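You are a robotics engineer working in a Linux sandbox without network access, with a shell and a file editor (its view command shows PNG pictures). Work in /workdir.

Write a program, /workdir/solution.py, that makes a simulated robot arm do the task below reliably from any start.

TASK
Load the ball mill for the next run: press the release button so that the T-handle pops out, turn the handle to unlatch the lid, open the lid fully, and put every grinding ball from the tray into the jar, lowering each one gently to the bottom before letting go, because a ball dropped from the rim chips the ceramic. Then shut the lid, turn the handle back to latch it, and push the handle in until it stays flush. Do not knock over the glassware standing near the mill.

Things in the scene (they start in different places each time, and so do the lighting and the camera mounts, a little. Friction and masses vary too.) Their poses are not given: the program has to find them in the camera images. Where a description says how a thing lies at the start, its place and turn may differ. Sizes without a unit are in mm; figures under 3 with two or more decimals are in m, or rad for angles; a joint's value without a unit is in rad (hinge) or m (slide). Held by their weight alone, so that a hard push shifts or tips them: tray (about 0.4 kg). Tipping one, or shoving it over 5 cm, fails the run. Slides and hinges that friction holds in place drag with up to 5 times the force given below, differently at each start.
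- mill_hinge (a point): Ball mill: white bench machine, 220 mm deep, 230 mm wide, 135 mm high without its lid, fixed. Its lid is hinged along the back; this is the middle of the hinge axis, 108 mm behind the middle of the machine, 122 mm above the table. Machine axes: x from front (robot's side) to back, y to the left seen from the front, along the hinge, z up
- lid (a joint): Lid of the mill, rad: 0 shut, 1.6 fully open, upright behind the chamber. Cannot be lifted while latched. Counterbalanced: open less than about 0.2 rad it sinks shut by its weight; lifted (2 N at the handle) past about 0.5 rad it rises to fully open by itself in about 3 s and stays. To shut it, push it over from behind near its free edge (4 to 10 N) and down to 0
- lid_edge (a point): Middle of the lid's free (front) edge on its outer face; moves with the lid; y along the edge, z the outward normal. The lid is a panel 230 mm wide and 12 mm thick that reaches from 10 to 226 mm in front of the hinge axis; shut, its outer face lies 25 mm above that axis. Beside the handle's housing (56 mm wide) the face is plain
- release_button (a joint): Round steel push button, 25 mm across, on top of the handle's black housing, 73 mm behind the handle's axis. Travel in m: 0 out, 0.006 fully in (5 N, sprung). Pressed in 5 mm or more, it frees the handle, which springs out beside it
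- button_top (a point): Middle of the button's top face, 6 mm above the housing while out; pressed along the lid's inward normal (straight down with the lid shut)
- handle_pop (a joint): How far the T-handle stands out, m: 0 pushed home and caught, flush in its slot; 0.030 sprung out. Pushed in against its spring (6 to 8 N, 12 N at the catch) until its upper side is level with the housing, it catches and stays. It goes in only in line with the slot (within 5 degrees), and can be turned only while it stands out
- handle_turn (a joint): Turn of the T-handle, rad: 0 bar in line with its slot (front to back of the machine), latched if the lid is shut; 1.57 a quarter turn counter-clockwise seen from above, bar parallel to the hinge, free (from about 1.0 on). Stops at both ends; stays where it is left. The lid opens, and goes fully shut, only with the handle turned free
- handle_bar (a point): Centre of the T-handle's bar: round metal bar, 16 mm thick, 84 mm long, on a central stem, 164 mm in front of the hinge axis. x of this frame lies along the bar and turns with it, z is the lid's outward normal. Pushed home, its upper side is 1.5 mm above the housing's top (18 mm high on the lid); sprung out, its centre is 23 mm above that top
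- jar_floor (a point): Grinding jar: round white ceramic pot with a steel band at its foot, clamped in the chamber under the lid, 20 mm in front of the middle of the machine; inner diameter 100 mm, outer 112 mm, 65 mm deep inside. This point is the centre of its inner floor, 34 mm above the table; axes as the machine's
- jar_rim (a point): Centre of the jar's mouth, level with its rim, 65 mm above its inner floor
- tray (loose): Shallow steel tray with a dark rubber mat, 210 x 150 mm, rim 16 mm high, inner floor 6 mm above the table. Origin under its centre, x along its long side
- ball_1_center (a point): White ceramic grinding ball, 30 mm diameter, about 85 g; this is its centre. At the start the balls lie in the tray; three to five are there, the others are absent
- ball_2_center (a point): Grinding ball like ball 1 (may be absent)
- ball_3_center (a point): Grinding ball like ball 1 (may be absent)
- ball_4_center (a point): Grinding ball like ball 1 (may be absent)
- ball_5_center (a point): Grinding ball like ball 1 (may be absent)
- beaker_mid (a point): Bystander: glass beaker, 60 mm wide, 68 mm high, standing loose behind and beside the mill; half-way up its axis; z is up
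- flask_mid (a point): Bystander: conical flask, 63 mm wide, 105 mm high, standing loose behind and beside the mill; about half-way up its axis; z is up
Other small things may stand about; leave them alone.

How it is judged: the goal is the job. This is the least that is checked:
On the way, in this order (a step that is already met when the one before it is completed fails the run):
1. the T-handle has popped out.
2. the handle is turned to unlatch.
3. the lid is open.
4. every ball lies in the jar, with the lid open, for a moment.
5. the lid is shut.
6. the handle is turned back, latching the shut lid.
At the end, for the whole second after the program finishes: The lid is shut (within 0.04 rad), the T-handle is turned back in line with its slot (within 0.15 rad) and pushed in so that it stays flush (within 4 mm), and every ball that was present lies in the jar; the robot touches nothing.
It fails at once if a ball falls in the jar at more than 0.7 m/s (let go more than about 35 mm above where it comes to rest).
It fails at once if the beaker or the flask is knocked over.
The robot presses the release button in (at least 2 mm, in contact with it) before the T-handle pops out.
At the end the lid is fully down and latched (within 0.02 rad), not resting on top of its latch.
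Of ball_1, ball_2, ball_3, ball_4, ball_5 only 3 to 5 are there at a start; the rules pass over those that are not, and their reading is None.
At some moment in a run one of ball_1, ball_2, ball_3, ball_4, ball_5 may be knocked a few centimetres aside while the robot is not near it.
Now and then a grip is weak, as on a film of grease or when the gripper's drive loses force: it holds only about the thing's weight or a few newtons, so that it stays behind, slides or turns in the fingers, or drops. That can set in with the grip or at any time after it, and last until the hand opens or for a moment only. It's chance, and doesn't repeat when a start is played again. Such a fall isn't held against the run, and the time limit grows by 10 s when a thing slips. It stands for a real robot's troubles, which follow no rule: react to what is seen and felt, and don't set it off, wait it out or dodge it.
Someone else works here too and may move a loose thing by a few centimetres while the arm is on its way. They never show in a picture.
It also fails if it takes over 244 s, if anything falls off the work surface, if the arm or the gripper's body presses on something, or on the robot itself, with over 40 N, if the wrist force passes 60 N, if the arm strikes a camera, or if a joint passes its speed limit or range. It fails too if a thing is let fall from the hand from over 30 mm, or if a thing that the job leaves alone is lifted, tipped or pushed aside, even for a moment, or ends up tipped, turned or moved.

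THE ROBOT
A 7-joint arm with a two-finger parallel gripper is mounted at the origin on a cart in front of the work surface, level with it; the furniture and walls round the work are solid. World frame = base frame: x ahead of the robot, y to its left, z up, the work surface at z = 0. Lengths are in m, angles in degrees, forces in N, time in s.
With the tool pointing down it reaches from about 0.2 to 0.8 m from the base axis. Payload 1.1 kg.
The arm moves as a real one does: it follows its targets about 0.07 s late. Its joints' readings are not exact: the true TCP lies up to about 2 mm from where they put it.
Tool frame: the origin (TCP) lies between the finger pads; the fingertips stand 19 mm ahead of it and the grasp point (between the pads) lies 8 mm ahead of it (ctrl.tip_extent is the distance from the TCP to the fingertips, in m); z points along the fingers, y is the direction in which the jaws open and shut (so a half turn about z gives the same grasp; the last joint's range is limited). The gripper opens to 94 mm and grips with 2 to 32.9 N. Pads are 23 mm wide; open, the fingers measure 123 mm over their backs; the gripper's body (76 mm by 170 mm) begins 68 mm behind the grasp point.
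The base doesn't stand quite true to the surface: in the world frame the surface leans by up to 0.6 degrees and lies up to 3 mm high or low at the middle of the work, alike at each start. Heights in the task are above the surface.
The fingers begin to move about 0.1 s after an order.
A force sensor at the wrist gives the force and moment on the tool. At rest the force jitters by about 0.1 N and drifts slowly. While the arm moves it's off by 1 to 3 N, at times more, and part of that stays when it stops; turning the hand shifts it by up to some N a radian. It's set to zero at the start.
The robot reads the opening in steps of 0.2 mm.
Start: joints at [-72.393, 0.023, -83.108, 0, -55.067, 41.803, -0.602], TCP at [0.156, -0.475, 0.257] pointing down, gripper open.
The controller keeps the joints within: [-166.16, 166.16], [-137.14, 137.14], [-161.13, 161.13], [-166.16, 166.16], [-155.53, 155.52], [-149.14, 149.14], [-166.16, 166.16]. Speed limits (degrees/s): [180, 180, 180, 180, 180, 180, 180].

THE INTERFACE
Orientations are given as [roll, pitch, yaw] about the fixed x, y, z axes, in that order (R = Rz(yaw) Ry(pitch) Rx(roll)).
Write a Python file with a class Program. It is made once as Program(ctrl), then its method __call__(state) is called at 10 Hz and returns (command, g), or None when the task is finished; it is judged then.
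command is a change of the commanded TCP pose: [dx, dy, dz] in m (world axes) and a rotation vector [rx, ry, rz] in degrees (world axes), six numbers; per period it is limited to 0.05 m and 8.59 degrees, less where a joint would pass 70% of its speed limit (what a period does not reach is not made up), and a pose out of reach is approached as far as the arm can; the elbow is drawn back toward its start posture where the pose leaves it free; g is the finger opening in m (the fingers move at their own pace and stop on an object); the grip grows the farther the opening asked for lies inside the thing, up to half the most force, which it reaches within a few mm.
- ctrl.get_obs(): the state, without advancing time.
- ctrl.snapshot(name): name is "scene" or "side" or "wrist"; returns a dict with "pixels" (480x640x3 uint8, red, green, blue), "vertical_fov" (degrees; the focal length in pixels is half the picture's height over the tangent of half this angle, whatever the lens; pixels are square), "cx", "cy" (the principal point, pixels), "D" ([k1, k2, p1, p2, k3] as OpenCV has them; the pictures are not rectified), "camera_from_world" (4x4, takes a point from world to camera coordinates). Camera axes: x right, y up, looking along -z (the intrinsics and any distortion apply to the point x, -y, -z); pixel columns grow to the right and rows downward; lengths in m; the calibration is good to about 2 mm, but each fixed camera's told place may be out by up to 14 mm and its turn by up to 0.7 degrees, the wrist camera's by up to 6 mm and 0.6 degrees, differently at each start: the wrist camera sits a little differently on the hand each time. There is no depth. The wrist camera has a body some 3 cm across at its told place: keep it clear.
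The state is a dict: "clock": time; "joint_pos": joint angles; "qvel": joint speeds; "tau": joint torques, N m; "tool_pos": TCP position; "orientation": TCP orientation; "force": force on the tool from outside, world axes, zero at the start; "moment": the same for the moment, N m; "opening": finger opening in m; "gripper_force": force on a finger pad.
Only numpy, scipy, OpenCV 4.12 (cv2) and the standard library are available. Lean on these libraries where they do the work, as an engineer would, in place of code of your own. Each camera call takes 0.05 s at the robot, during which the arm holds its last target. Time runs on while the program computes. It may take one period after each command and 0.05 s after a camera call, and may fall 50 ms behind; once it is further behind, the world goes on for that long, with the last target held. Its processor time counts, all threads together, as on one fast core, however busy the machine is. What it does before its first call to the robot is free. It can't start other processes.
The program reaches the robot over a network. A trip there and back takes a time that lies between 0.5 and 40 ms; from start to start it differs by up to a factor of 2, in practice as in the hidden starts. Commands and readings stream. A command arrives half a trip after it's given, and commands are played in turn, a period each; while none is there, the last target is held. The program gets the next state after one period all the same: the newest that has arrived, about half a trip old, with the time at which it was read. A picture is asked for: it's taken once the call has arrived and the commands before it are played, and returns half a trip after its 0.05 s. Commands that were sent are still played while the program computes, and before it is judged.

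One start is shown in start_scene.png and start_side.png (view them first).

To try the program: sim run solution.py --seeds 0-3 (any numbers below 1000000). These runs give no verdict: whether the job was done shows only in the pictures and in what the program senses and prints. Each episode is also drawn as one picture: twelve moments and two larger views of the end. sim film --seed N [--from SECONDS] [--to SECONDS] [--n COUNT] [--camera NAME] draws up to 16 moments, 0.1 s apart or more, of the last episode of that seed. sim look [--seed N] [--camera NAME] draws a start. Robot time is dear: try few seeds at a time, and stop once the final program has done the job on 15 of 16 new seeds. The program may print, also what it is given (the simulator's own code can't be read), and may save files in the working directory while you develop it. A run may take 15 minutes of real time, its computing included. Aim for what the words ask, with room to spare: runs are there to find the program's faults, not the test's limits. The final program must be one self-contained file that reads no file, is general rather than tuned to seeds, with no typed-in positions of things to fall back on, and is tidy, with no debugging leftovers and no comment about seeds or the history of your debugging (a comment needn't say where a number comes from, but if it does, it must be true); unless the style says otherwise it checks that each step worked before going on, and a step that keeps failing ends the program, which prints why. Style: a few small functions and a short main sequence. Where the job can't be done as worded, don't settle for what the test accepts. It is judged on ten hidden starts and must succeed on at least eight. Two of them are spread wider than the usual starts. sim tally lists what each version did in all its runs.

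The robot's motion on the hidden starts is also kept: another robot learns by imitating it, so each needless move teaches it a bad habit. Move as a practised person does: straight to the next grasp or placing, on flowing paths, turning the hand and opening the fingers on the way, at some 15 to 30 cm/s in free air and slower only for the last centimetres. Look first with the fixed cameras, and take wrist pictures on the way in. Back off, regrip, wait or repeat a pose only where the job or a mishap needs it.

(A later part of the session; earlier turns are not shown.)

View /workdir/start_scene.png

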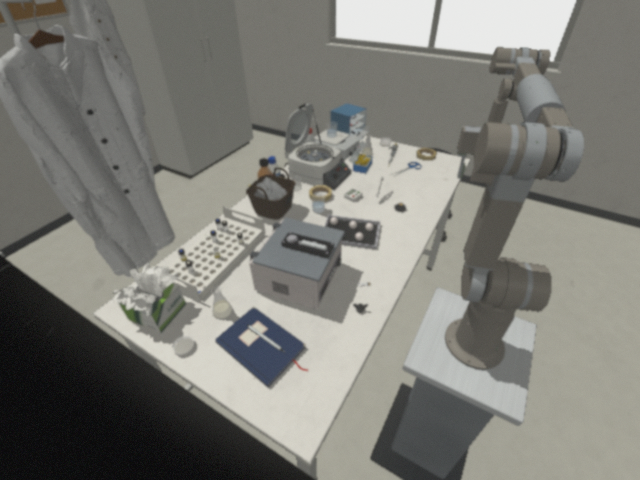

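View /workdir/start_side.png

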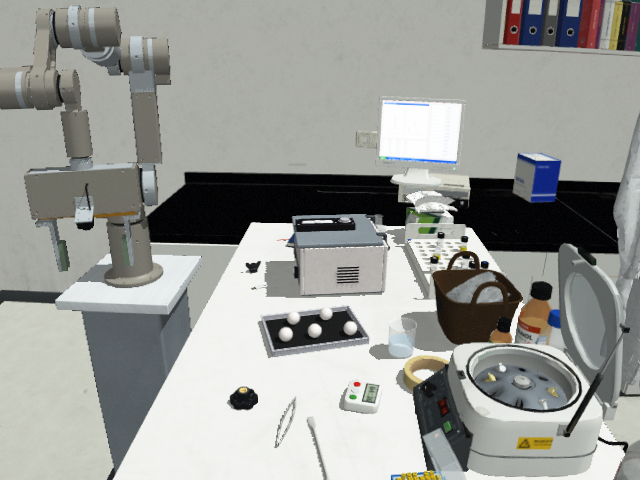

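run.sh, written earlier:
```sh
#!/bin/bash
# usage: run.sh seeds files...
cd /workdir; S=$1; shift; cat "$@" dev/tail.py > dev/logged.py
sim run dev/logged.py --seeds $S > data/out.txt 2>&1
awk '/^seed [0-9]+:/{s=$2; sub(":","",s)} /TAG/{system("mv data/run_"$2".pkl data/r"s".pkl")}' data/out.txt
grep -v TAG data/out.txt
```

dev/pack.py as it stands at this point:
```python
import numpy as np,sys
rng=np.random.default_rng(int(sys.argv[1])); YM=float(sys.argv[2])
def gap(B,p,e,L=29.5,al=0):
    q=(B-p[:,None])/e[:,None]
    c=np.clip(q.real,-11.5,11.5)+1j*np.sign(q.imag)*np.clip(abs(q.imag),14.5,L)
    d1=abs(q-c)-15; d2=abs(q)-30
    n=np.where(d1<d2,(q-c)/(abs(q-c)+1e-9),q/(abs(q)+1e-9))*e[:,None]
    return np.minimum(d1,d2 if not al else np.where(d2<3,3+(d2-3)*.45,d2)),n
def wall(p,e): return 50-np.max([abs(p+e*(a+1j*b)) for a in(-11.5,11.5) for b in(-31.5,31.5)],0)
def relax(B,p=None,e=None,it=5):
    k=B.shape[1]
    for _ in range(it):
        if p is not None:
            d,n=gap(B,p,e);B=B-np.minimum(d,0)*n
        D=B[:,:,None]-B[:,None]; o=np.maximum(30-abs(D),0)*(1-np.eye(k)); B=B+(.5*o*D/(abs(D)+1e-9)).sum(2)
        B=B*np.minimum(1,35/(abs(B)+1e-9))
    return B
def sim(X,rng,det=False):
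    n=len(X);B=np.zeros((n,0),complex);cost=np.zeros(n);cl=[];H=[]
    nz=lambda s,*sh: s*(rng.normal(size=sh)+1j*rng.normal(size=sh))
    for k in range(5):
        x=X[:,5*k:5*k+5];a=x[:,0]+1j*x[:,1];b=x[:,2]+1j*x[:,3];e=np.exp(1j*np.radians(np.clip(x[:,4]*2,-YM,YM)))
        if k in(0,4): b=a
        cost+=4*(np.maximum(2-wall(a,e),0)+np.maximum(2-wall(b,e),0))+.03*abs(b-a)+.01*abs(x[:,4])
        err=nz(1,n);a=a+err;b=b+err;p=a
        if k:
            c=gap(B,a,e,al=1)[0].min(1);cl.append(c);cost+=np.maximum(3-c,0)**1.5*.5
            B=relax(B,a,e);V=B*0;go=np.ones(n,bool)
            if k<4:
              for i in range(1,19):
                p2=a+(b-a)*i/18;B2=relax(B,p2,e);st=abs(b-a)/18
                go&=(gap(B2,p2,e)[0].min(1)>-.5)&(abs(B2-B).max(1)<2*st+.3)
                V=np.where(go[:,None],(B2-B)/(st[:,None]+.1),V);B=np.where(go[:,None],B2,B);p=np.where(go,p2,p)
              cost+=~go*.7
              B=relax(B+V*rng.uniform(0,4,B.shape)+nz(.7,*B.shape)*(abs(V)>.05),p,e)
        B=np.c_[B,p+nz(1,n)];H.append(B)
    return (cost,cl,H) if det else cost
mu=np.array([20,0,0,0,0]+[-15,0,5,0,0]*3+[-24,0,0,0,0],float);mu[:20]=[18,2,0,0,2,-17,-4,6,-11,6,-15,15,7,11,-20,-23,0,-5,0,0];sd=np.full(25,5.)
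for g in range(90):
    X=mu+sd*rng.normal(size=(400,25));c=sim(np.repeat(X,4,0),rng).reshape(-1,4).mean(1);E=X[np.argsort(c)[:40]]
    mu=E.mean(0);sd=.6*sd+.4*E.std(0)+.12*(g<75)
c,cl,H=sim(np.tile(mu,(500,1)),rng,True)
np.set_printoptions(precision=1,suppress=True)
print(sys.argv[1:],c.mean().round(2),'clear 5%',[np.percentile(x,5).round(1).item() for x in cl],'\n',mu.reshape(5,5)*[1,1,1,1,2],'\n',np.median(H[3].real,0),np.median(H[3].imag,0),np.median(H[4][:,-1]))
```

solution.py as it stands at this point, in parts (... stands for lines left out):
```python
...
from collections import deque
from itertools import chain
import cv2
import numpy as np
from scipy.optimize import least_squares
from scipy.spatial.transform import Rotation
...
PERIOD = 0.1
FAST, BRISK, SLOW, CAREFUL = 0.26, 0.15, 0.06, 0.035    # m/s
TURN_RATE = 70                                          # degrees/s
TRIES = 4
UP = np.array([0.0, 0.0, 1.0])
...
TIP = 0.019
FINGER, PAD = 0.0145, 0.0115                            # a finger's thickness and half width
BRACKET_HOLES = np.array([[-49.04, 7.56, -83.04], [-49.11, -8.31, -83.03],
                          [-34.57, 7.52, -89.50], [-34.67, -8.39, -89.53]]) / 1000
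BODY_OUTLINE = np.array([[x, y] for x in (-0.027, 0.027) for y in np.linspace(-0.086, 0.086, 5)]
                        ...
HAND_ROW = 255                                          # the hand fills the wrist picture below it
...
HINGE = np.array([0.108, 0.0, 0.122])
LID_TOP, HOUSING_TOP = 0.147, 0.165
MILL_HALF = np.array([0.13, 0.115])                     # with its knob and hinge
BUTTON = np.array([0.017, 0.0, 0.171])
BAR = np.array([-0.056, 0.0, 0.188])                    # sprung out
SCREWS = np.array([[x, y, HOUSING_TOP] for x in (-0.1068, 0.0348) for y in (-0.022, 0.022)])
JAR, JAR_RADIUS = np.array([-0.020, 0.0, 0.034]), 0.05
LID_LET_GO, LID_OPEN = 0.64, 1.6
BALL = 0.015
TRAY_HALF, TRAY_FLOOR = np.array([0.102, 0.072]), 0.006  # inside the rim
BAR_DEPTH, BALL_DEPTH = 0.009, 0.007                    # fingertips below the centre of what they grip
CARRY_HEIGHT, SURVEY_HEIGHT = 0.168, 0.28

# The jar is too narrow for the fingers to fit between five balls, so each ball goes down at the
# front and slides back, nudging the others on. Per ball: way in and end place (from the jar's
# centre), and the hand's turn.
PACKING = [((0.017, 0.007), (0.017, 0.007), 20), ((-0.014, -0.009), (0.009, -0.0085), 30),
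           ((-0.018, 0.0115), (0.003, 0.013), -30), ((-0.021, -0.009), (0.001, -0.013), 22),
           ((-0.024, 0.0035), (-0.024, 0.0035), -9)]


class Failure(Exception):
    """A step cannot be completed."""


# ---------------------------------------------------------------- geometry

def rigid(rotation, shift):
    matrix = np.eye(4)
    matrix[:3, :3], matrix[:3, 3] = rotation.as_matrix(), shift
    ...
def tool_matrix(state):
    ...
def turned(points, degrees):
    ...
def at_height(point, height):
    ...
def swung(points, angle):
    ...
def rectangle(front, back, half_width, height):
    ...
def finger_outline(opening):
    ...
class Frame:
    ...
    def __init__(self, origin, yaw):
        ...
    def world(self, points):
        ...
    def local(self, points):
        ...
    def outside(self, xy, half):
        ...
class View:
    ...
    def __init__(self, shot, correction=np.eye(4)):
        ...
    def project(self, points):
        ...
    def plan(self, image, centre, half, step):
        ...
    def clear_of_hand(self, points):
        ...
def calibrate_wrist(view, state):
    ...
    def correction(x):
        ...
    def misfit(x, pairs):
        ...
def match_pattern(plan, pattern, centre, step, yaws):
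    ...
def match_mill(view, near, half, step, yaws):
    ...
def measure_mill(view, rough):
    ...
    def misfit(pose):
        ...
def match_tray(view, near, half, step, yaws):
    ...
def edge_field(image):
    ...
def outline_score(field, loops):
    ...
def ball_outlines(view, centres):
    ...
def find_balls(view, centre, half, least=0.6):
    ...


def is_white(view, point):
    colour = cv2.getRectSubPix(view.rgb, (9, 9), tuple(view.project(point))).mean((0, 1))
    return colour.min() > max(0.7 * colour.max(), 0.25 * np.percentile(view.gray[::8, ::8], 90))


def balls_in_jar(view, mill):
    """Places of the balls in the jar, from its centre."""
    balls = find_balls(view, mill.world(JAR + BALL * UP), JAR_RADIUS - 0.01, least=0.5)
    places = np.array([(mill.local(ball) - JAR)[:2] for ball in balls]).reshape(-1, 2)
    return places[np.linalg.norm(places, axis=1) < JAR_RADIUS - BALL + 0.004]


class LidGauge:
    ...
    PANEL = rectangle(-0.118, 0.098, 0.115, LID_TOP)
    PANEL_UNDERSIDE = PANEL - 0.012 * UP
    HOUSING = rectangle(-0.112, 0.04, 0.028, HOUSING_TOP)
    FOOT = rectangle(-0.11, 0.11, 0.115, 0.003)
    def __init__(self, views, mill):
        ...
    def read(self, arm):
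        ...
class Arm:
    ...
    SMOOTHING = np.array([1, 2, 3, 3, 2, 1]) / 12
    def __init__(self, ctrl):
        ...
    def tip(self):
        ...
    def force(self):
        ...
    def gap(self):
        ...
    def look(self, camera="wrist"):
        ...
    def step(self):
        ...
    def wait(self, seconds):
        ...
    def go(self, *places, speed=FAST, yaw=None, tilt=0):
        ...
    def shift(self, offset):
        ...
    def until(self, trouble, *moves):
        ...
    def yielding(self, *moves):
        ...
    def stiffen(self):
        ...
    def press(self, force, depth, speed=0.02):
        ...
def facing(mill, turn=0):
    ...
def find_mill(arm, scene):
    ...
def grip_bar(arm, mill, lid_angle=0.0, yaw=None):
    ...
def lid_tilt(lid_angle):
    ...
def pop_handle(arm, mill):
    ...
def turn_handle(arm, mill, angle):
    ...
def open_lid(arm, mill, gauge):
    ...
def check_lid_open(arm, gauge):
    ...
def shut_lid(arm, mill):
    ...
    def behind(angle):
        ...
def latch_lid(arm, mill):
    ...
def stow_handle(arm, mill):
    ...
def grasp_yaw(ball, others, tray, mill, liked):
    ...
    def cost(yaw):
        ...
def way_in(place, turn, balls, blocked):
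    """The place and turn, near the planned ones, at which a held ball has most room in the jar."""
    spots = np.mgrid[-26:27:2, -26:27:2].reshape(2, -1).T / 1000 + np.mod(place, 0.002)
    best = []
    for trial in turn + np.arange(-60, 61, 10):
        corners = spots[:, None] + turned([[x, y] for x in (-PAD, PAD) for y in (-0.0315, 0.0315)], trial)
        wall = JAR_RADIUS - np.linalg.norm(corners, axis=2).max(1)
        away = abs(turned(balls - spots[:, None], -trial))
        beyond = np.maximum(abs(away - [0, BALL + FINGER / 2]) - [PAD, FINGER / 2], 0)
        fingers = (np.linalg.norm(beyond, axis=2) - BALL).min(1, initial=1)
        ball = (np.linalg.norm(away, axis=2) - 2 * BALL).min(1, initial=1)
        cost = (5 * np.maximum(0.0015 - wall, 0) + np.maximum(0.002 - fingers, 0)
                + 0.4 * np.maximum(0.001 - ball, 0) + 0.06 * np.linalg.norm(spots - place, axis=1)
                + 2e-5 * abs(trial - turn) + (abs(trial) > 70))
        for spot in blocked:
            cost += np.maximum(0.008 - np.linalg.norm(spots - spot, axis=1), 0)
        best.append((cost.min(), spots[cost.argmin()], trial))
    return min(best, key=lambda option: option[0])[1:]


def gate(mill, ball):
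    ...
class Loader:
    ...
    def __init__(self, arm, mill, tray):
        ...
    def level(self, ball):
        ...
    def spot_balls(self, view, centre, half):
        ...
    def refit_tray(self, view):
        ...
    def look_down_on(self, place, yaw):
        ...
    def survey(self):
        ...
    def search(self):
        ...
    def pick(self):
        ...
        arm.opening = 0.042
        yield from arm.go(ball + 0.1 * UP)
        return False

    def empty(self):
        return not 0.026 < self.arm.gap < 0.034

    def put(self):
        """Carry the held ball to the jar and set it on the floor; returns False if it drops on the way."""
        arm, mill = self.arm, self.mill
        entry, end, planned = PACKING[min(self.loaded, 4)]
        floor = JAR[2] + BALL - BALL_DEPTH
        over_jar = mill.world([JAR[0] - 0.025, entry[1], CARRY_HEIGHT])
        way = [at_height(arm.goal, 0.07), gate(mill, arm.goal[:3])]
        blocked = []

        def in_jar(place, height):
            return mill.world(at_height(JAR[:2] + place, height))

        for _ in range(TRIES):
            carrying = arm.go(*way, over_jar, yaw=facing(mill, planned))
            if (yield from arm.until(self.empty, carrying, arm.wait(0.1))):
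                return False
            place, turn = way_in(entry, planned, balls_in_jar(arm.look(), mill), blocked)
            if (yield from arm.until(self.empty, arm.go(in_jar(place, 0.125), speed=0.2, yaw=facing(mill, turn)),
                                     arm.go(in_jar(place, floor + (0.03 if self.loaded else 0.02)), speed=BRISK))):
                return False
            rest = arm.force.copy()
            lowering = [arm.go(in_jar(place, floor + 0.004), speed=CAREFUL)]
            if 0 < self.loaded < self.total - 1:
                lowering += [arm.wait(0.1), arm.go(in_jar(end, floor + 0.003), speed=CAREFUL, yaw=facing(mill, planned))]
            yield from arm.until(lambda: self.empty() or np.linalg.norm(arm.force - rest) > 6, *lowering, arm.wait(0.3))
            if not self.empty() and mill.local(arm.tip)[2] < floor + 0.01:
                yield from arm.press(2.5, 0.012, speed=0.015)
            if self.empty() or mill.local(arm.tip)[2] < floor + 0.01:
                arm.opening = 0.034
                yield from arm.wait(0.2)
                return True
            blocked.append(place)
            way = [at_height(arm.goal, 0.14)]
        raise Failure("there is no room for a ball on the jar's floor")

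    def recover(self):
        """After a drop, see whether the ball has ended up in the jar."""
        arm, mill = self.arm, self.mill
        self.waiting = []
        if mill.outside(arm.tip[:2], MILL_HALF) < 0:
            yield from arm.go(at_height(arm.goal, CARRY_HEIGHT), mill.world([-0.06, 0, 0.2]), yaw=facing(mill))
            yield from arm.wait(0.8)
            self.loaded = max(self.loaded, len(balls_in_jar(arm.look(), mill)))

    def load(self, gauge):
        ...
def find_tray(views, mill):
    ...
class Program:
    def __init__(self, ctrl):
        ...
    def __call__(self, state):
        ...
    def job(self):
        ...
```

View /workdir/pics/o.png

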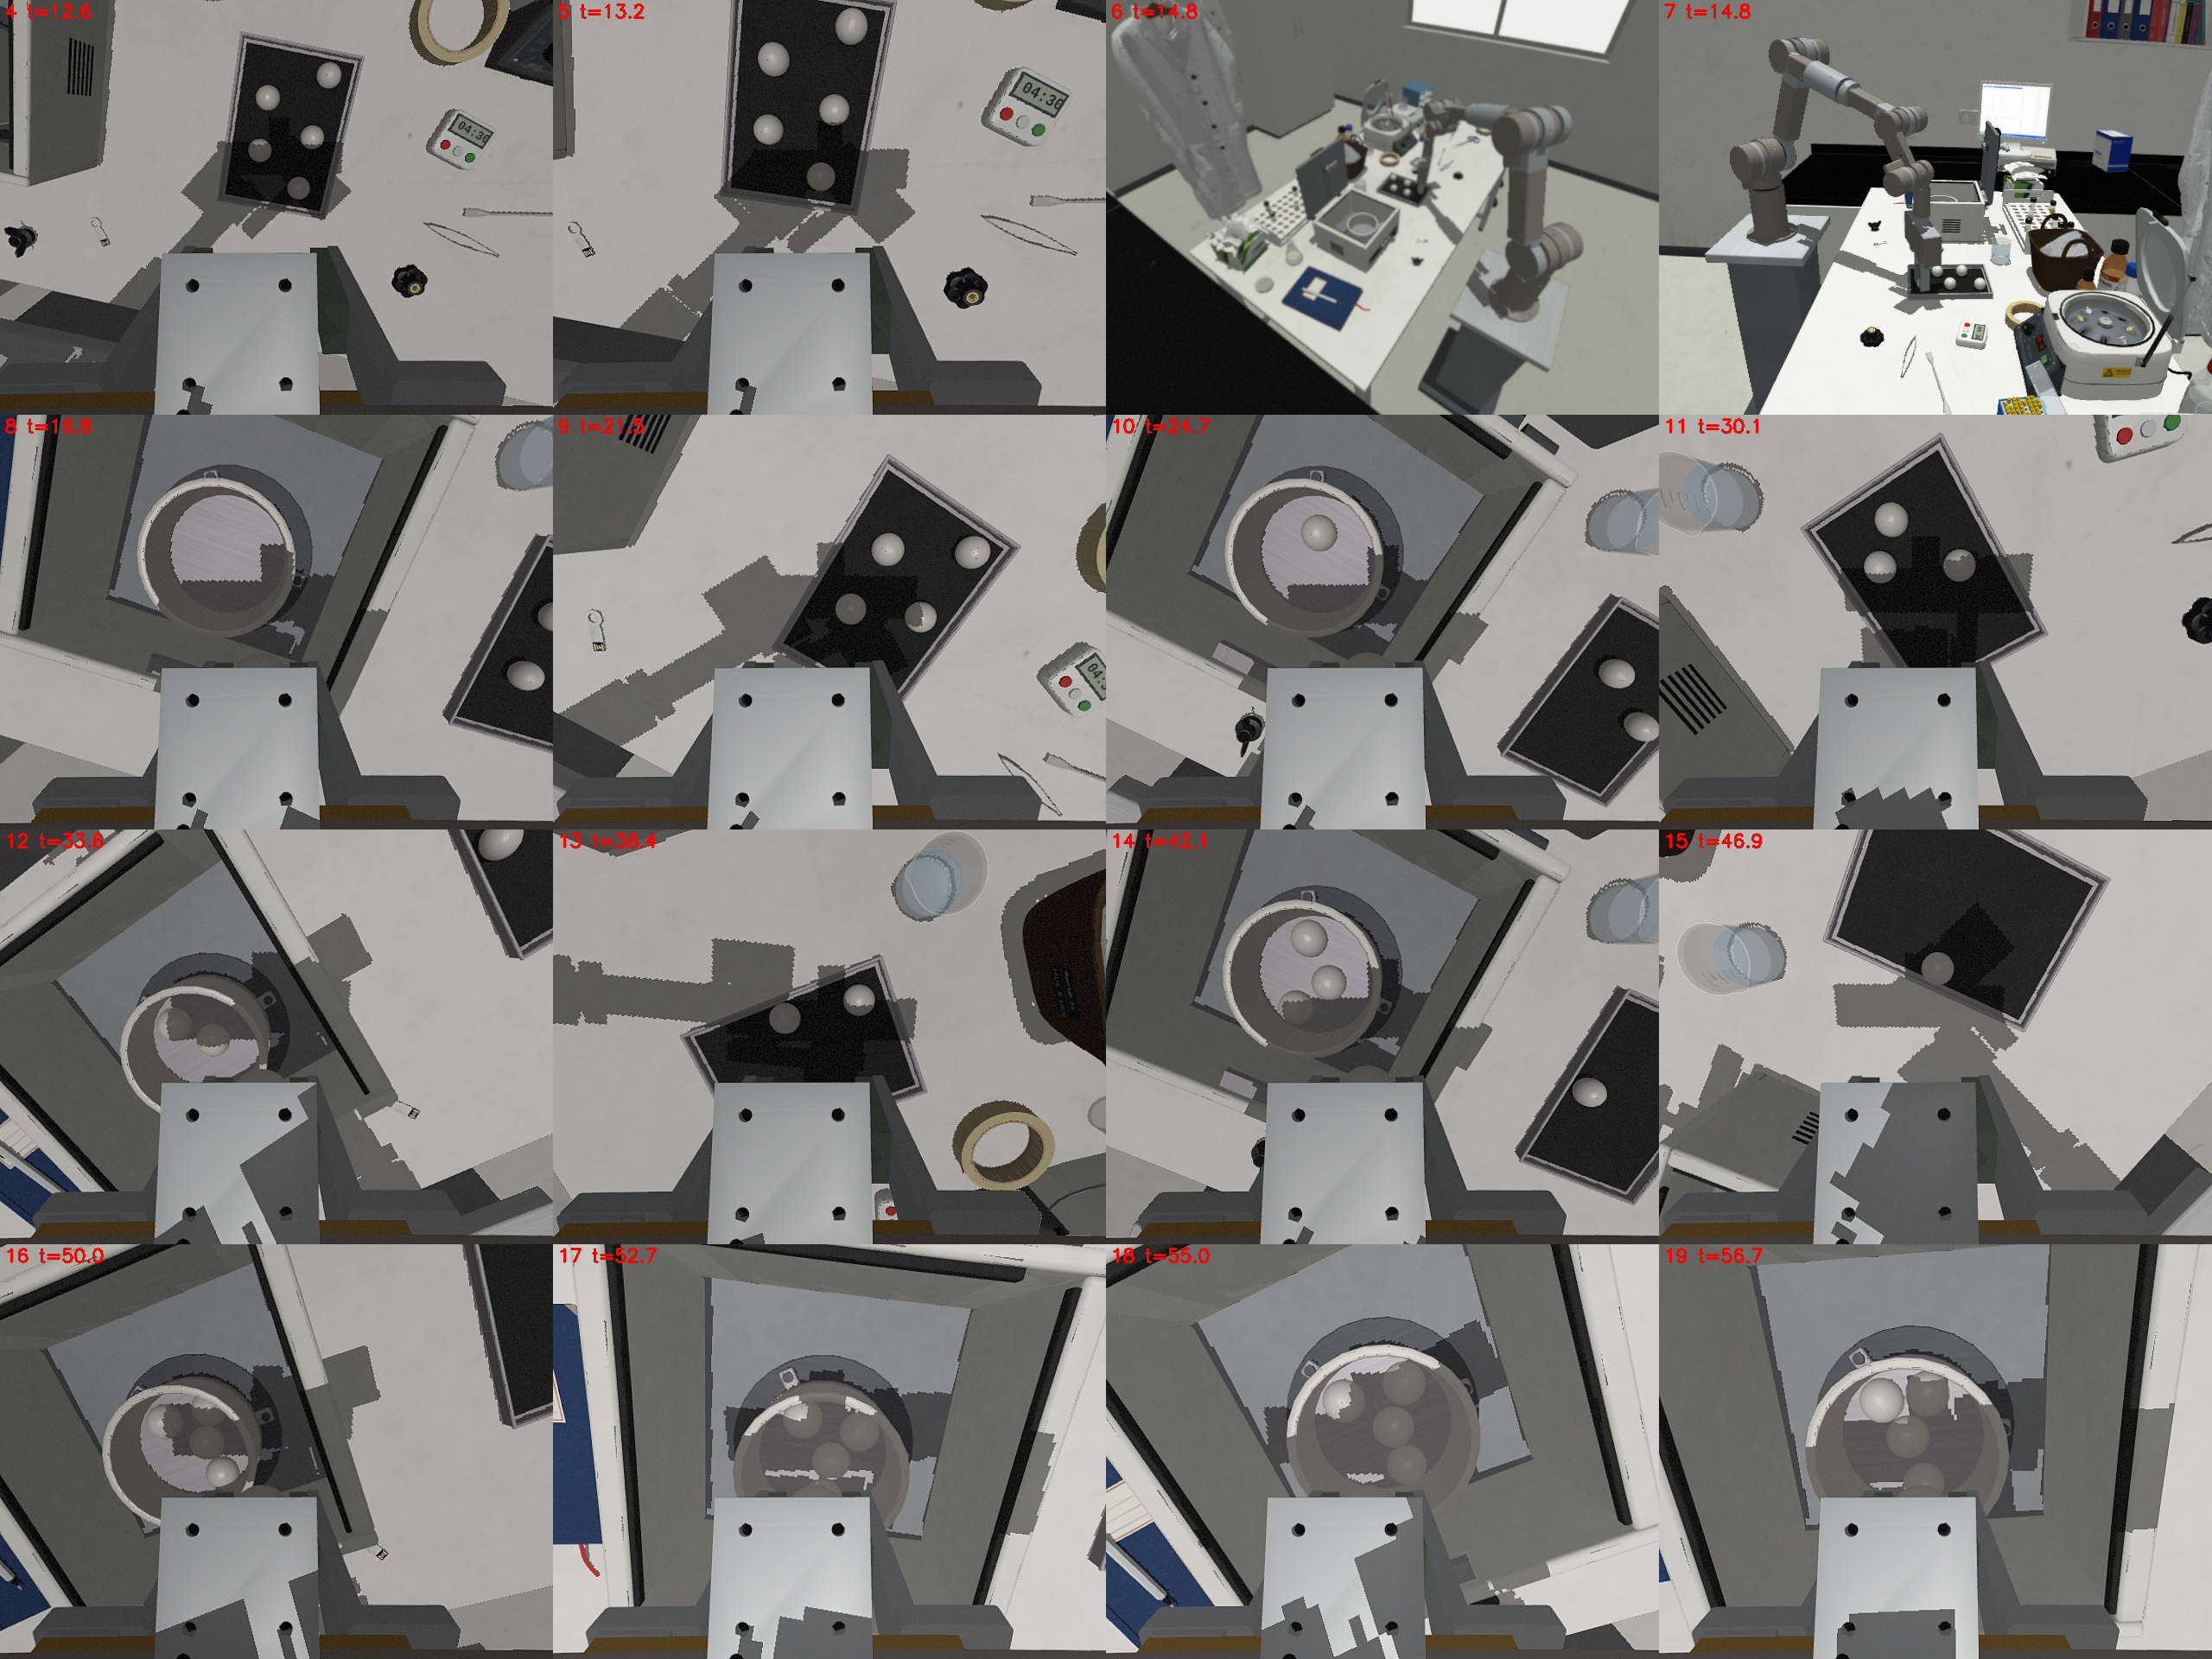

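```bash
cd /workdir/dev; python3 - <<'E'
s=open('pack.py').read()
s=s.replace("(abs(B2-B).max(1)<2*st+.3)","(abs(B2-B).max(1)<1.5*st+.2)&~((abs(B)>34.8)&(abs(B2)>34.8)&(abs(B2-B)>.15*st[:,None])&((gap(B,p,e)[1]*np.conj(B)).real/35>.6)).any(1)")
s=s.replace("err=nz(1,n)","err=nz(1.2,n)").replace("B=np.c_[B,p+nz(1,n)]","B=np.c_[B,p+nz(1.3,n)-(1.5*(b-a)/(abs(b-a)+.1)*~go if 0<k<4 else 0)]")
s=s.replace("mu[:20]=[18,2,0,0,2,-17,-4,6,-11,6,-15,15,7,11,-20,-23,0,-5,0,0];sd=np.full(25,5.)","mu[:20]=[[17,7,0,0,10,-14,-9,8,-9,15,-18,11,3,13,-15,-21,-9,1,-13,11],[15,18,0,0,25,15,-18,15,-18,-25,-22,0,3,11,0,-21,-9,1,-13,11],[22,8,0,0,10,-10,-12,8,-14,-10,-22,0,3,11,0,-21,-9,1,-13,11],[20,0,0,0,0,-18,0,5,0,0,-20,0,0,0,0,-22,0,-5,0,0]][int(sys.argv[1])%4];sd=np.full(25,6.)")
open('pack.py','w').write(s)
E
rm ../data/pk_*; export OMP_NUM_THREADS=1; for y in 30 45 60; do for s in 0 1 2 3; do python3 pack.py $s $y > ../data/pk_${y}_$s.txt & done; wait; done; cat ../data/pk_*
```

```text
['0', '30'] 16.68 clear 5% [3.2, 1.7, -0.5, -6.6] 
 [[ 20.4   0.3   8.9 -15.8   0.1]
 [-15.5  -5.5   3.9 -13.   13.6]
 [-19.5  11.3   4.5   5.7 -44.9]
 [-23.9  -1.5 -14.    1.2   3.6]
 [ -9.8   2.6  -0.    3.5  10.6]] 
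 [ 34.9  19.5   5.3 -24.9] [  3.  -24.5   7.3  -1.8] (-9.634959290452768+3.5009230737355272j)
['1', '30'] 17.99 clear 5% [1.0, -0.3, -0.9, -6.7] 
 [[  0.1  13.9  -9.6  11.1   5.8]
 [ 20.6 -11.6  17.9  -8.4 -44.4]
 [-20.3 -11.9   3.8   2.   41.1]
 [-20.9 -12.3 -13.5  -7.   40.4]
 [ -8.8  -4.9 -23.9   4.5  40.5]] 
 [ 19.6  35.    5.1 -21.6] [ 29.    1.7   2.9 -13. ] (-8.762117462131332-2.5410497249942745j)
['2', '30'] 17.07 clear 5% [2.8, 1.9, -0.3, -6.7] 
 [[ 18.3   6.1   1.6   1.3  15.1]
 [-14.1  -9.4   7.9 -11.1  46.8]
 [-21.7   5.    2.5   7.1 -11.3]
 [-22.   -9.2 -13.2  -3.5  22.7]
 [-10.3  -0.9  12.1 -10.5  33. ]] 
 [ 32.1  26.2   2.7 -22.8] [ 13.9 -16.8   8.8  -9.7] (-10.270193807076238-0.7555685089874887j)
['3', '30'] 26.58 clear 5% [3.3, 0.5, -7.1, -7.9] 
 [[ 20.   -2.   14.3  -2.2  -5.6]
 [-16.5   2.5   7.5   9.7  -0.3]
 [-22.9  -0.4 -17.    1.8   1.4]
 [ -5.1   4.5   9.3  -2.8  14.6]
 [-15.6  -1.   -1.  -17.3   7.1]] 
 [ 34.1  26.7 -33.9   2.6] [-7.7 21.8 -3.5  0.6] (-15.63363130555576-1.433494853056723j)
['0', '45'] 16.64 clear 5% [2.9, 1.6, -0.5, -6.4] 
 [[ 20.4   1.2  13.7  -6.8   2.8]
 [-15.1  -5.4   4.  -13.   14.6]
 [-19.6  10.9   4.5   5.9 -28.9]
 [-23.8  -1.7 -13.    1.3   4.2]
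 [ -9.9   3.   -0.2   3.3  11.8]] 
 [ 34.8  20.    5.2 -24.9] [  3.6 -24.1   7.5  -2.1] (-9.657045564954862+3.891057538987303j)
['1', '45'] 17.72 clear 5% [1.1, 1.8, -1.1, -6.6] 
 [[  4.9  15.8   5.6  -2.6  61.1]
 [ 16.5 -16.1  15.8 -11.9 -58.4]
 [-21.6  -7.    4.1   1.2  18.8]
 [-22.9  -6.9 -13.6  -3.5  16.7]
 [ -9.4  -2.4 -15.1  -4.5  15.8]] 
 [ 24.7  34.6   5.6 -23.9] [24.7 -5.3  1.8 -7.3] (-9.387751785143417-0.014948784718991526j)
['2', '45'] 16.72 clear 5% [2.7, 2.0, -0.3, -6.7] 
 [[ 20.1   5.5   1.5   9.   13.1]
 [-12.   -9.8   7.1 -11.2  42.2]
 [-21.3   6.8   2.9   6.7 -16.1]
 [-22.5  -7.9 -15.5  -5.7  19.2]
 [-10.2  -0.2  12.6 -12.5  24.1]] 
 [ 33.1  24.7   3.4 -23.3] [ 11.5 -18.5   8.6  -8.1] (-10.146938019168012-0.010901934570152538j)
['3', '45'] 26.63 clear 5% [3.6, 0.6, -7.2, -7.5] 
 [[ 19.7  -2.3  14.7  -2.5  -6.4]
 [-16.9   3.8   7.7   9.2  -1.2]
 [-22.9  -0.4 -16.1   2.3   1. ]
 [ -5.3   4.8  11.9  -1.8  12.9]
 [-15.7  -0.4  -4.5 -31.    9.7]] 
 [ 33.9  27.4 -33.9   2.3] [-8.6 21.3 -3.7  1.9] (-15.755984473836694-0.8320610291498912j)
['0', '60'] 16.61 clear 5% [3.1, 1.4, -0.5, -6.4] 
 [[ 20.2  -0.1  29.2 -14.2  -0.5]
 [-15.6  -5.1   3.3 -13.2  11. ]
 [-18.6  12.    5.    5.5 -32.4]
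 [-23.9  -0.4 -12.3   2.    1.2]
 [ -9.8   3.4 -14.   10.8   8.8]] 
 [ 35.   18.6   5.6 -24.9] [  1.6 -25.3   7.1  -0.7] (-9.577579331526852+4.288603035196148j)
['1', '60'] 17.4 clear 5% [2.1, 2.6, -1.1, -6.6] 
 [[  9.3  17.4   9.6   2.4  67.4]
 [ 11.6 -18.3  13.2 -14.1 -68.5]
 [-21.9  -3.4   4.    0.6   9.2]
 [-23.4  -5.7 -14.4  -2.8  13.6]
 [ -9.8  -1.8 -23.4 -18.2  13.2]] 
 [ 28.1  33.3   5.7 -24.4] [ 20.8 -10.7   1.1  -6.1] (-9.734454844426656+0.6335941584127807j)
['2', '60'] 16.86 clear 5% [2.7, 2.0, -0.3, -6.8] 
 [[ 19.5   5.6   0.8   9.6  13.8]
 [-12.5  -9.7   7.6 -11.1  37.7]
 [-21.4   6.1   2.6   6.9 -15.1]
 [-22.2  -8.5 -13.9  -4.3  20.7]
 [-10.4  -0.   10.1  -4.2  25.2]] 
 [ 32.8  24.9   3.2 -23. ] [ 12.1 -18.    8.7  -8.8] (-10.43076544578729+0.15842577269824423j)
['3', '60'] 26.63 clear 5% [3.6, 0.6, -7.2, -7.5] 
 [[ 19.7  -2.3  14.7  -2.5  -6.4]
 [-16.9   3.8   7.7   9.2  -1.2]
 [-22.9  -0.4 -16.1   2.3   1. ]
 [ -5.3   4.8  11.9  -1.8  12.9]
 [-15.7  -0.4  -4.5 -31.    9.7]] 
 [ 33.9  27.4 -33.9   2.3] [-8.6 21.3 -3.7  1.9] (-15.755984473836694-0.8320610291498912j)
```

```bash
cd /workdir/dev; cat > pack.py <<'E'
import numpy as np,sys
rng=np.random.default_rng(int(sys.argv[1])); YM=50; OFF=float(sys.argv[2]); LOCK=float(sys.argv[3])
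def gap(B,p,e,o,L=29.5,al=0):
    q=(B-p[:,None])/e[:,None]
    c=np.clip(q.real,-11.5,11.5)+1j*np.sign(q.imag)*np.clip(abs(q.imag),14.5,L)
    r=q-o[:,None]; d1=abs(q-c)-15; d2=abs(r)-30
    n=np.where(d1<d2,(q-c)/(abs(q-c)+1e-9),r/(abs(r)+1e-9))*e[:,None]
    return np.minimum(d1,d2 if not al else np.where(d2<3,3+(d2-3)*.6,d2)),n
def wall(p,e): return 50-np.max([abs(p+e*(a+1j*b)) for a in(-11.5,11.5) for b in(-31.5,31.5)],0)
def relax(B,p,e,off,it=6):
    k=B.shape[1]
    for _ in range(it):
        d,n=gap(B,p,e,off);B=B-np.minimum(d,0)*n
        D=B[:,:,None]-B[:,None]; o=np.maximum(30-abs(D),0)*(1-np.eye(k)); B=B+(.5*o*D/(abs(D)+1e-9)).sum(2)
        B=B*np.minimum(1,35/(abs(B)+1e-9))
    return B
def sim(X,rng,det=False):
    n=len(X);B=np.zeros((n,0),complex);cost=np.zeros(n);cl=[];H=[]
    nz=lambda s,*sh: s*(rng.normal(size=sh)+1j*rng.normal(size=sh))
    for k in range(5):
        x=X[:,6*k:6*k+6];a=x[:,0]+1j*x[:,1];b=x[:,2]+1j*x[:,3];e=np.exp(1j*np.radians(np.clip(x[:,4]*2,-YM,YM)));o=np.clip(x[:,5],-OFF,OFF)
        if k in(0,4): b=a
        cost+=4*(np.maximum(2-wall(a,e),0)+np.maximum(2-wall(b,e),0))+.02*abs(b-a)+.01*abs(x[:,4])+.01*abs(x[:,5])
        err=nz(1,n);a=a+err;b=b+err;p=a
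        if k:
            c=gap(B,a,e,o,al=1)[0].min(1);cl.append(c);cost+=np.maximum(3-c,0)**1.5*.5
            B=relax(B,a,e,o);V=B*0;go=np.ones(n,bool)
            if k<4:
              for i in range(1,19):
                p2=a+(b-a)*i/18;B2=relax(B,p2,e,o);st=abs(b-a)/18; d,nn=gap(B2,p2,e,o)
                go&=(d.min(1)>-.5)&(abs(B2-B).max(1)<2*st+.3)&~((abs(B)>34.9)&(abs(B2)>34.9)&(d<.05)&((nn*np.conj(B)).real/35>LOCK)).any(1)
                V=np.where(go[:,None],(B2-B)/(st[:,None]+.1),V);B=np.where(go[:,None],B2,B);p=np.where(go,p2,p)
              cost+=~go*.4
              B=relax(B+V*rng.uniform(0,4,B.shape)+nz(.7,*B.shape)*(abs(V)>.05),p,e,o)
        B=np.c_[B,p+o*e+nz(1.2,n)];H.append(B)
    return (cost,cl,H) if det else cost
I=[[17,9,0,0,15,-14,-9,9,-8,15,-18,11,3,13,-15,-21,-9,1,-13,11,-24,3,0,0,-4],[20,0,0,0,0,-15,-5,4,-13,7,-19,11,5,11,-18,-20,-8,-4,10,15,-20,-13,0,0,17],[15,18,0,0,25,15,-18,15,-18,-25,-22,0,3,11,0,-21,-9,1,-13,11,-24,3,0,0,-4],[17,9,0,0,15,-14,-9,9,-8,15,-18,11,3,13,-15,-21,-9,1,-13,11,-24,3,0,0,-4]][int(sys.argv[1])%4]
mu=np.c_[np.reshape(I,(5,5)),[3,3,3,3,-3]].ravel().astype(float);sd=np.full(30,3.)
for g in range(70):
    X=mu+sd*rng.normal(size=(400,30));c=sim(np.repeat(X,4,0),rng).reshape(-1,4).mean(1);E=X[np.argsort(c)[:40]]
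    mu=E.mean(0);sd=.6*sd+.4*E.std(0)+.1*(g<55)
c,cl,H=sim(np.tile(mu,(500,1)),rng,True)
np.set_printoptions(precision=1,suppress=True)
print(sys.argv[1:],c.mean().round(2),'clear 10%',[np.percentile(x,10).round(1).item() for x in cl],'\n',mu.reshape(5,6)*[1,1,1,1,2,1],'\n',np.median(H[3].real,0),np.median(H[3].imag,0))
E
rm ../data/pk_*; export OMP_NUM_THREADS=1; for y in 0 4.5; do for s in 0 1 2 3; do python3 pack.py $s $y 0.65 > ../data/pk_${y}_$s.txt & done; wait; done; cat ../data/pk_*
```

```text
['0', '0', '0.65'] 5.15 clear 10% [4.7, 2.4, 1.6, -1.6] 
 [[ 18.4   4.8  12.3  -5.   14.4  -1.1]
 [-15.8  -9.    8.4  -9.7  25.4   1.3]
 [-18.6  11.5   3.2  12.9 -31.7   1.7]
 [-20.8 -10.1   2.3 -11.8  25.1   4.7]
 [-24.2   1.9  -4.1  -7.3  -4.6  -0. ]] 
 [30.6 32.3  6.1  1.6] [ 16.8 -13.3  34.4 -11.7]
['1', '0', '0.65'] 5.77 clear 10% [3.6, 2.4, 1.1, -1.8] 
 [[ 17.3   5.3   1.   -2.1  13.1  -2.6]
 [-17.2  -5.3   6.8 -10.9  14.2  -1.8]
 [-16.6  14.    4.   12.5 -38.4  -3.9]
 [-22.8  -5.4  -4.3  12.5  13.7  -1. ]
 [-18.5 -15.5   7.8  -0.9  40.   -0.9]] 
 [34.6 25.3 17.8 -5.7] [  5.2 -23.5  30.1  11.2]
['2', '0', '0.65'] 5.66 clear 10% [1.5, 2.3, 1.2, -1.2] 
 [[ 10.2  17.6   7.1   1.1  57.2   1.2]
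 [ 15.2 -18.1  13.1 -16.5 -63.6  -5.5]
 [-22.1   0.6  -1.2  13.7  -2.8   1.8]
 [-18.7 -14.4   4.8 -11.1  36.9   2.1]
 [-24.1  -2.7 -19.2   5.4   6.6  -2.8]] 
 [26.5 34.4 -1.   4.1] [ 22.7  -6.4  34.9 -11.3]
['3', '0', '0.65'] 5.21 clear 10% [3.8, 2.2, 1.5, -1.6] 
 [[ 18.4   6.1 -13.2  -3.3  21.2   1.3]
 [-14.3  -9.4   8.7  -9.5  30.3   0.5]
 [-18.2  11.5   2.8  13.2 -33.3   0. ]
 [-21.1  -9.9   2.7 -12.2  24.7  -1.4]
 [-24.1   2.1 -16.2   1.6  -5.3  -0.2]] 
 [30.8 32.1  6.3  1.6] [ 16.4 -13.7  34.3 -12.2]
['0', '4.5', '0.65'] 3.9 clear 10% [7.3, 3.5, 0.7, 0.5] 
 [[ 15.6   7.7   1.8 -12.5  21.1   8.3]
 [-11.5  -9.1   9.4  -7.3  25.8  -3.4]
 [-17.2  11.8   7.6  12.4 -34.1  -9. ]
 [-20.4 -11.1  -1.2  -7.6  26.4  10. ]
 [-24.    1.2  -2.4 -14.7  -3.   -9.9]] 
 [31.1 31.9  7.3  2.4] [ 15.9 -14.2  34.2  -5.5]
['1', '4.5', '0.65'] 4.91 clear 10% [3.9, 4.5, 0.1, -0.0] 
 [[ 17.8   2.2  -4.9  -5.6   6.1   6.7]
 [-18.5  -1.7   3.1 -10.    1.7   8. ]
 [-13.4  15.    5.2  13.1 -51.3  -9.5]
 [-22.7  -6.9  -2.    7.4  15.8   9. ]
 [-17.7 -16.1  -3.6  -1.7  42.8 -11.6]] 
 [33.8 28.3 14.5 -1.8] [  8.9 -20.6  31.8   5.7]
['2', '4.5', '0.65'] 5.01 clear 10% [2.4, 2.9, -0.5, 0.6] 
 [[  9.8  17.6   8.4  -0.7  57.2  11.3]
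 [ 15.  -18.3  14.  -14.9 -62.7  -5.2]
 [-22.1   3.    2.4  14.5  -8.   -6.6]
 [-19.3 -13.9  -0.1  -7.   34.7   9.4]
 [-23.9  -1.7 -13.8  -1.1   3.8  -9.9]] 
 [28.6 33.7  2.5  3.1] [20.2 -9.4 34.9 -4.7]
['3', '4.5', '0.65'] 4.05 clear 10% [7.5, 3.7, 0.6, 0.2] 
 [[ 17.6   5.  -23.6   3.   14.8   8.6]
 [ -9.4 -10.1   9.8  -6.9  30.8  -5.9]
 [-16.7  13.    7.7  12.4 -35.8  -7.8]
 [-20.7 -10.7  -1.2  -7.6  26.    7.4]
 [-23.9   1.  -15.4  13.4  -2.9 -11.4]] 
 [31.3 31.8  7.5  2.4] [ 15.6 -14.5  34.1  -5.7]
```

```bash
cd /workdir; cat > dev/ed.py <<'E'
class Ed:
    def __init__(s): s.s=open('/workdir/solution.py').read()
    def rep(s,a,b):
        assert s.s.count(a)==1,(s.s.count(a),a); s.s=s.s.replace(a,b)
    def block(s,a,b,new):
        i=s.s.index(a); j=s.s.index(b,i); s.s=s.s[:i]+new+s.s[j:]
    def save(s): open('/workdir/solution.py','w').write(s.s)
E
cd dev; python3 - <<'E'
from ed import *; e=Ed()
e.block("PACKING = [","\n\nclass Failure",'''PACKING = [((0.018, 0.006), (0.018, 0.006), 21), ((-0.014, -0.009), (0.0085, -0.0095), 30),
           ((-0.018, 0.0115), (0.003, 0.013), -33), ((-0.021, -0.010), (0.0025, -0.012), 25),
           ((-0.024, 0.002), (-0.024, 0.002), -5)]
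''')
e.rep("def balls_in_jar(view, mill):\n    \"\"\"Places of the balls in the jar, from its centre.\"\"\"","def balls_in_jar(view, mill, least=0.5):\n    \"\"\"Places of the balls in the jar, from its centre; the plainest first.\"\"\"")
e.rep("JAR_RADIUS - 0.01, least=0.5)","JAR_RADIUS - 0.01, least)")
e.block("    def put(self):","    def recover",'''    def in_jar(self, place, height):
        """Where the fingertips are when the held ball is this high above a place on the jar's floor."""
        return self.mill.world(JAR + np.r_[place, BALL - BALL_DEPTH + height])

    def put(self):
        """Carry the held ball to the jar and set it on the floor; returns False if it drops on the way."""
        arm, mill = self.arm, self.mill
        entry, end, planned = PACKING[min(self.loaded, 4)]
        over_jar = mill.world(at_height(JAR[:2] - turned([0.04, 0], planned), CARRY_HEIGHT))
        way, blocked = [at_height(arm.goal, 0.07), gate(mill, arm.goal[:3])], []
        for _ in range(TRIES):
            if (yield from arm.until(self.empty, arm.go(arm.goal[:3] + 0.012 * UP, speed=SLOW),
                                     arm.go(*way, over_jar, yaw=facing(mill, planned)), arm.wait(0.2))):
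                return False
            place, turn = way_in(entry, planned, balls_in_jar(arm.look(), mill, 0.38)[:self.loaded], blocked)
            if (yield from arm.until(self.empty, arm.go(self.in_jar(place, 0.085), speed=BRISK, yaw=facing(mill, turn)),
                                     arm.go(self.in_jar(place, 0.025), speed=BRISK))):
                return False
            if (yield from self.lower(place, end if 0 < self.loaded < self.total - 1 else None)):
                arm.opening = 0.035
                yield from arm.wait(0.1)
                yield from arm.go(arm.goal[:3] + 0.02 * UP, speed=0.05)
                return True
            blocked.append(place)
            way = [at_height(arm.goal, 0.13)]
        raise Failure("there is no room for a ball on the jar's floor")

    def lower(self, place, slide_to):
        """Bring the ball down the last of the way; returns False if other balls keep it off the floor."""
        arm, rest = self.arm, self.arm.force.copy()

        def height():
            return arm.tip[2] - self.in_jar(place, 0)[2]

        def felt(newtons):
            return lambda: self.empty() or np.linalg.norm(arm.force - rest) > newtons

        yield from arm.until(felt(7), arm.go(self.in_jar(place, 0.003), speed=CAREFUL), arm.wait(0.2))
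        if slide_to and height() < 0.012 and not self.empty():
            start = arm.goal[:3]
            end = self.in_jar(slide_to, 0.003)
            if (yield from arm.until(felt(4), arm.go(end, speed=CAREFUL), arm.wait(0.4))):
                arm.shift(0.002 * (start - end) / np.linalg.norm(start - end))
                yield from arm.wait(0.1)
        if height() < 0.012 and not self.empty():
            yield from arm.press(2, arm.goal[2] - self.in_jar(place, -0.005)[2])
        return height() < 0.008 or self.empty()

''')
e.rep("+ 2e-5 * abs(trial - turn)","+ 4e-5 * abs(trial - turn)")
e.save()
E
cd ..; dev/run.sh 2-3 solution.py
```

```text
seed 2: ran (69.95 s, 0.07 s of it while the program computed)
  peaks (forces smoothed over 0.04 s; joint_speed as a share of its limit): {'wrist_N': 22.28, 'joint_speed': 0.53}; upsets: ['ball_5 knocked at 55.1 s']
  printed:
    2.5 measure_mill ([543, 6, -1], np.float64(-11.7))
    4.9   press True [ 17.4  -0.2 163.6] [-2.4  0.3 11.9]
    12.0 refit_tray (True, [516, -255, 11], -5.0)
    12.0 spot_balls [[520, -290], [590, -293], [548, -230], [486, -213], [446, -284]]
    12.8 spot_balls [[447, -283], [521, -289], [589, -293], [486, -213], [548, -230]]
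    14.4 read 1.54
    16.3 way_in ([18, 6], 21, 'balls', [])
    18.6   press True [-1.5  5.5 40.5] [-1.   0.9  4.6]
    20.7 spot_balls [[487, -214], [549, -230], [591, -294], [522, -290]]
    23.9 way_in ([-14, -9], 30, 'balls', [[20, 4]])
    27.1   press True [-10.3 -10.3  41.5] [-4.8 -1.6  3.4]
    29.4 spot_balls [[521, -289], [590, -293], [549, -229]]
    33.1 way_in ([-18, 12], -33, 'balls', [[27, 13], [4, -14]])
    36.3   press True [-14.8  12.9  41.4] [-1.8  0.6  3. ]
    38.6 spot_balls [[549, -230], [591, -292]]
    42.1 way_in ([-23, -10], 25, 'balls', [[-1, 11], [32, 7], [16, -23]])
    45.3   press True [-18.5 -12.4  42.1] [-7.2  3.3  6.1]
    47.8 spot_balls [[590, -292]]
    51.6 way_in ([-24, 6], -15, 'balls', [[29, 15], [30, -15], [-6, -19], [4, 32]])
    53.5   press True [-44.1   6.6  42.3] [-1.  -0.1  2.5]
    60.5   press True [-76.6 -66.4 146.8] [-3.4  0.6  9.4]
    67.0   press True [-55.9  -0.3 163.8] [-6.2  0.1 20. ]
    {'find_mill': 2, 'pop_handle': 13, 'turn_handle': 7, 'open_lid': 10, 'load/survey': 21, 'load/pick': 3, 'load/put': 11, 'load/go': 2, 'shut_lid': 13, 'latch_lid': 11, 'stow_handle': 22, 'go': 1, 'wait': 2, '': 0}
seed 3: ran (78.76 s, 0.22 s of it while the program computed)
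  peaks (forces smoothed over 0.04 s; joint_speed as a share of its limit): {'wrist_N': 21.44, 'joint_speed': 0.54}; upsets: ['ball_5 knocked at 29.9 s']
  printed:
    2.8 measure_mill ([565, 84, -1], np.float64(2.2))
    5.1   press True [ 17.3  -0.2 163.4] [-3.3 -0.6 11.5]
    12.5 refit_tray (True, [568, -272, 11], 5.0)
    12.5 spot_balls [[604, -236], [649, -301], [504, -306], [573, -304], [539, -243]]
    13.2 spot_balls [[539, -243], [605, -236], [649, -302], [504, -306], [574, -304]]
    14.8 read 1.6
    17.0 way_in ([18, 6], 21, 'balls', [])
    19.4   press True [-1.5  5.6 40.3] [-1.7  0.2  4.9]
    21.8 spot_balls [[605, -238], [540, -244], [649, -303], [574, -305]]
    25.3 way_in ([-14, -9], 30, 'balls', [[19, 6]])
    28.5   press True [-10.5 -10.4  41.2] [-4.8 -2.6  3.7]
    31.0 spot_balls [[638, -218], [575, -303], [567, -214]]
    34.6 refit_tray (True, [568, -269, 11], 5.0)
    34.6 spot_balls [[637, -218], [594, -262], [486, -184]]
    35.4 spot_balls [[601, -270], [637, -218]]
    35.4 refit_tray (True, [573, -269, 11], 5.0)
    39.2 way_in ([-20, 12], -33, 'balls', [[32, 11], [2, -11]])
    42.5   press True [-15.9  12.4  41.8] [-4.8 -0.6  6. ]
    45.2 spot_balls [[637, -220]]
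    48.8 way_in ([-21, -14], 35, 'balls', [[-9, 10], [32, 8], [20, -25]])
    51.0   press True [-39.4 -14.3  42.6] [ 0.7 -0.3  4.4]
    53.5 refit_tray (True, [568, -272, 11], 5.0)
    53.5 spot_balls [[483, -187]]
    54.2 spot_balls []
    55.4 spot_balls [[482, -185]]
    56.6 spot_balls [[485, -186]]
    60.0 way_in ([-12, 6], 55, 'balls', [[21, -24], [-5, 17], [32, 9], [-20, -13]])
    62.8   press True [-31.8   5.7  40.6] [-1.7 -0.   4.1]
    69.2   press True [-76.6 -66.1 146.4] [-2.7 -0.6 12.3]
    75.8   press True [-56.   -0.2 163.7] [-6.2 -1.1 19.3]
    {'find_mill': 3, 'pop_handle': 13, 'turn_handle': 10, 'open_lid': 8, 'load/survey': 12, 'load/pick': 4, 'load/put': 9, 'load/go': 16, 'load/search': 2, 'shut_lid': 11, 'latch_lid': 15, 'stow_handle': 21, 'go': 1, 'wait': 1, '': 1}
seed 2 drawn, picture: /workdir/pics/film_22_2.png
seed 3 drawn, picture: /workdir/pics/film_22_3.png
2 run
```

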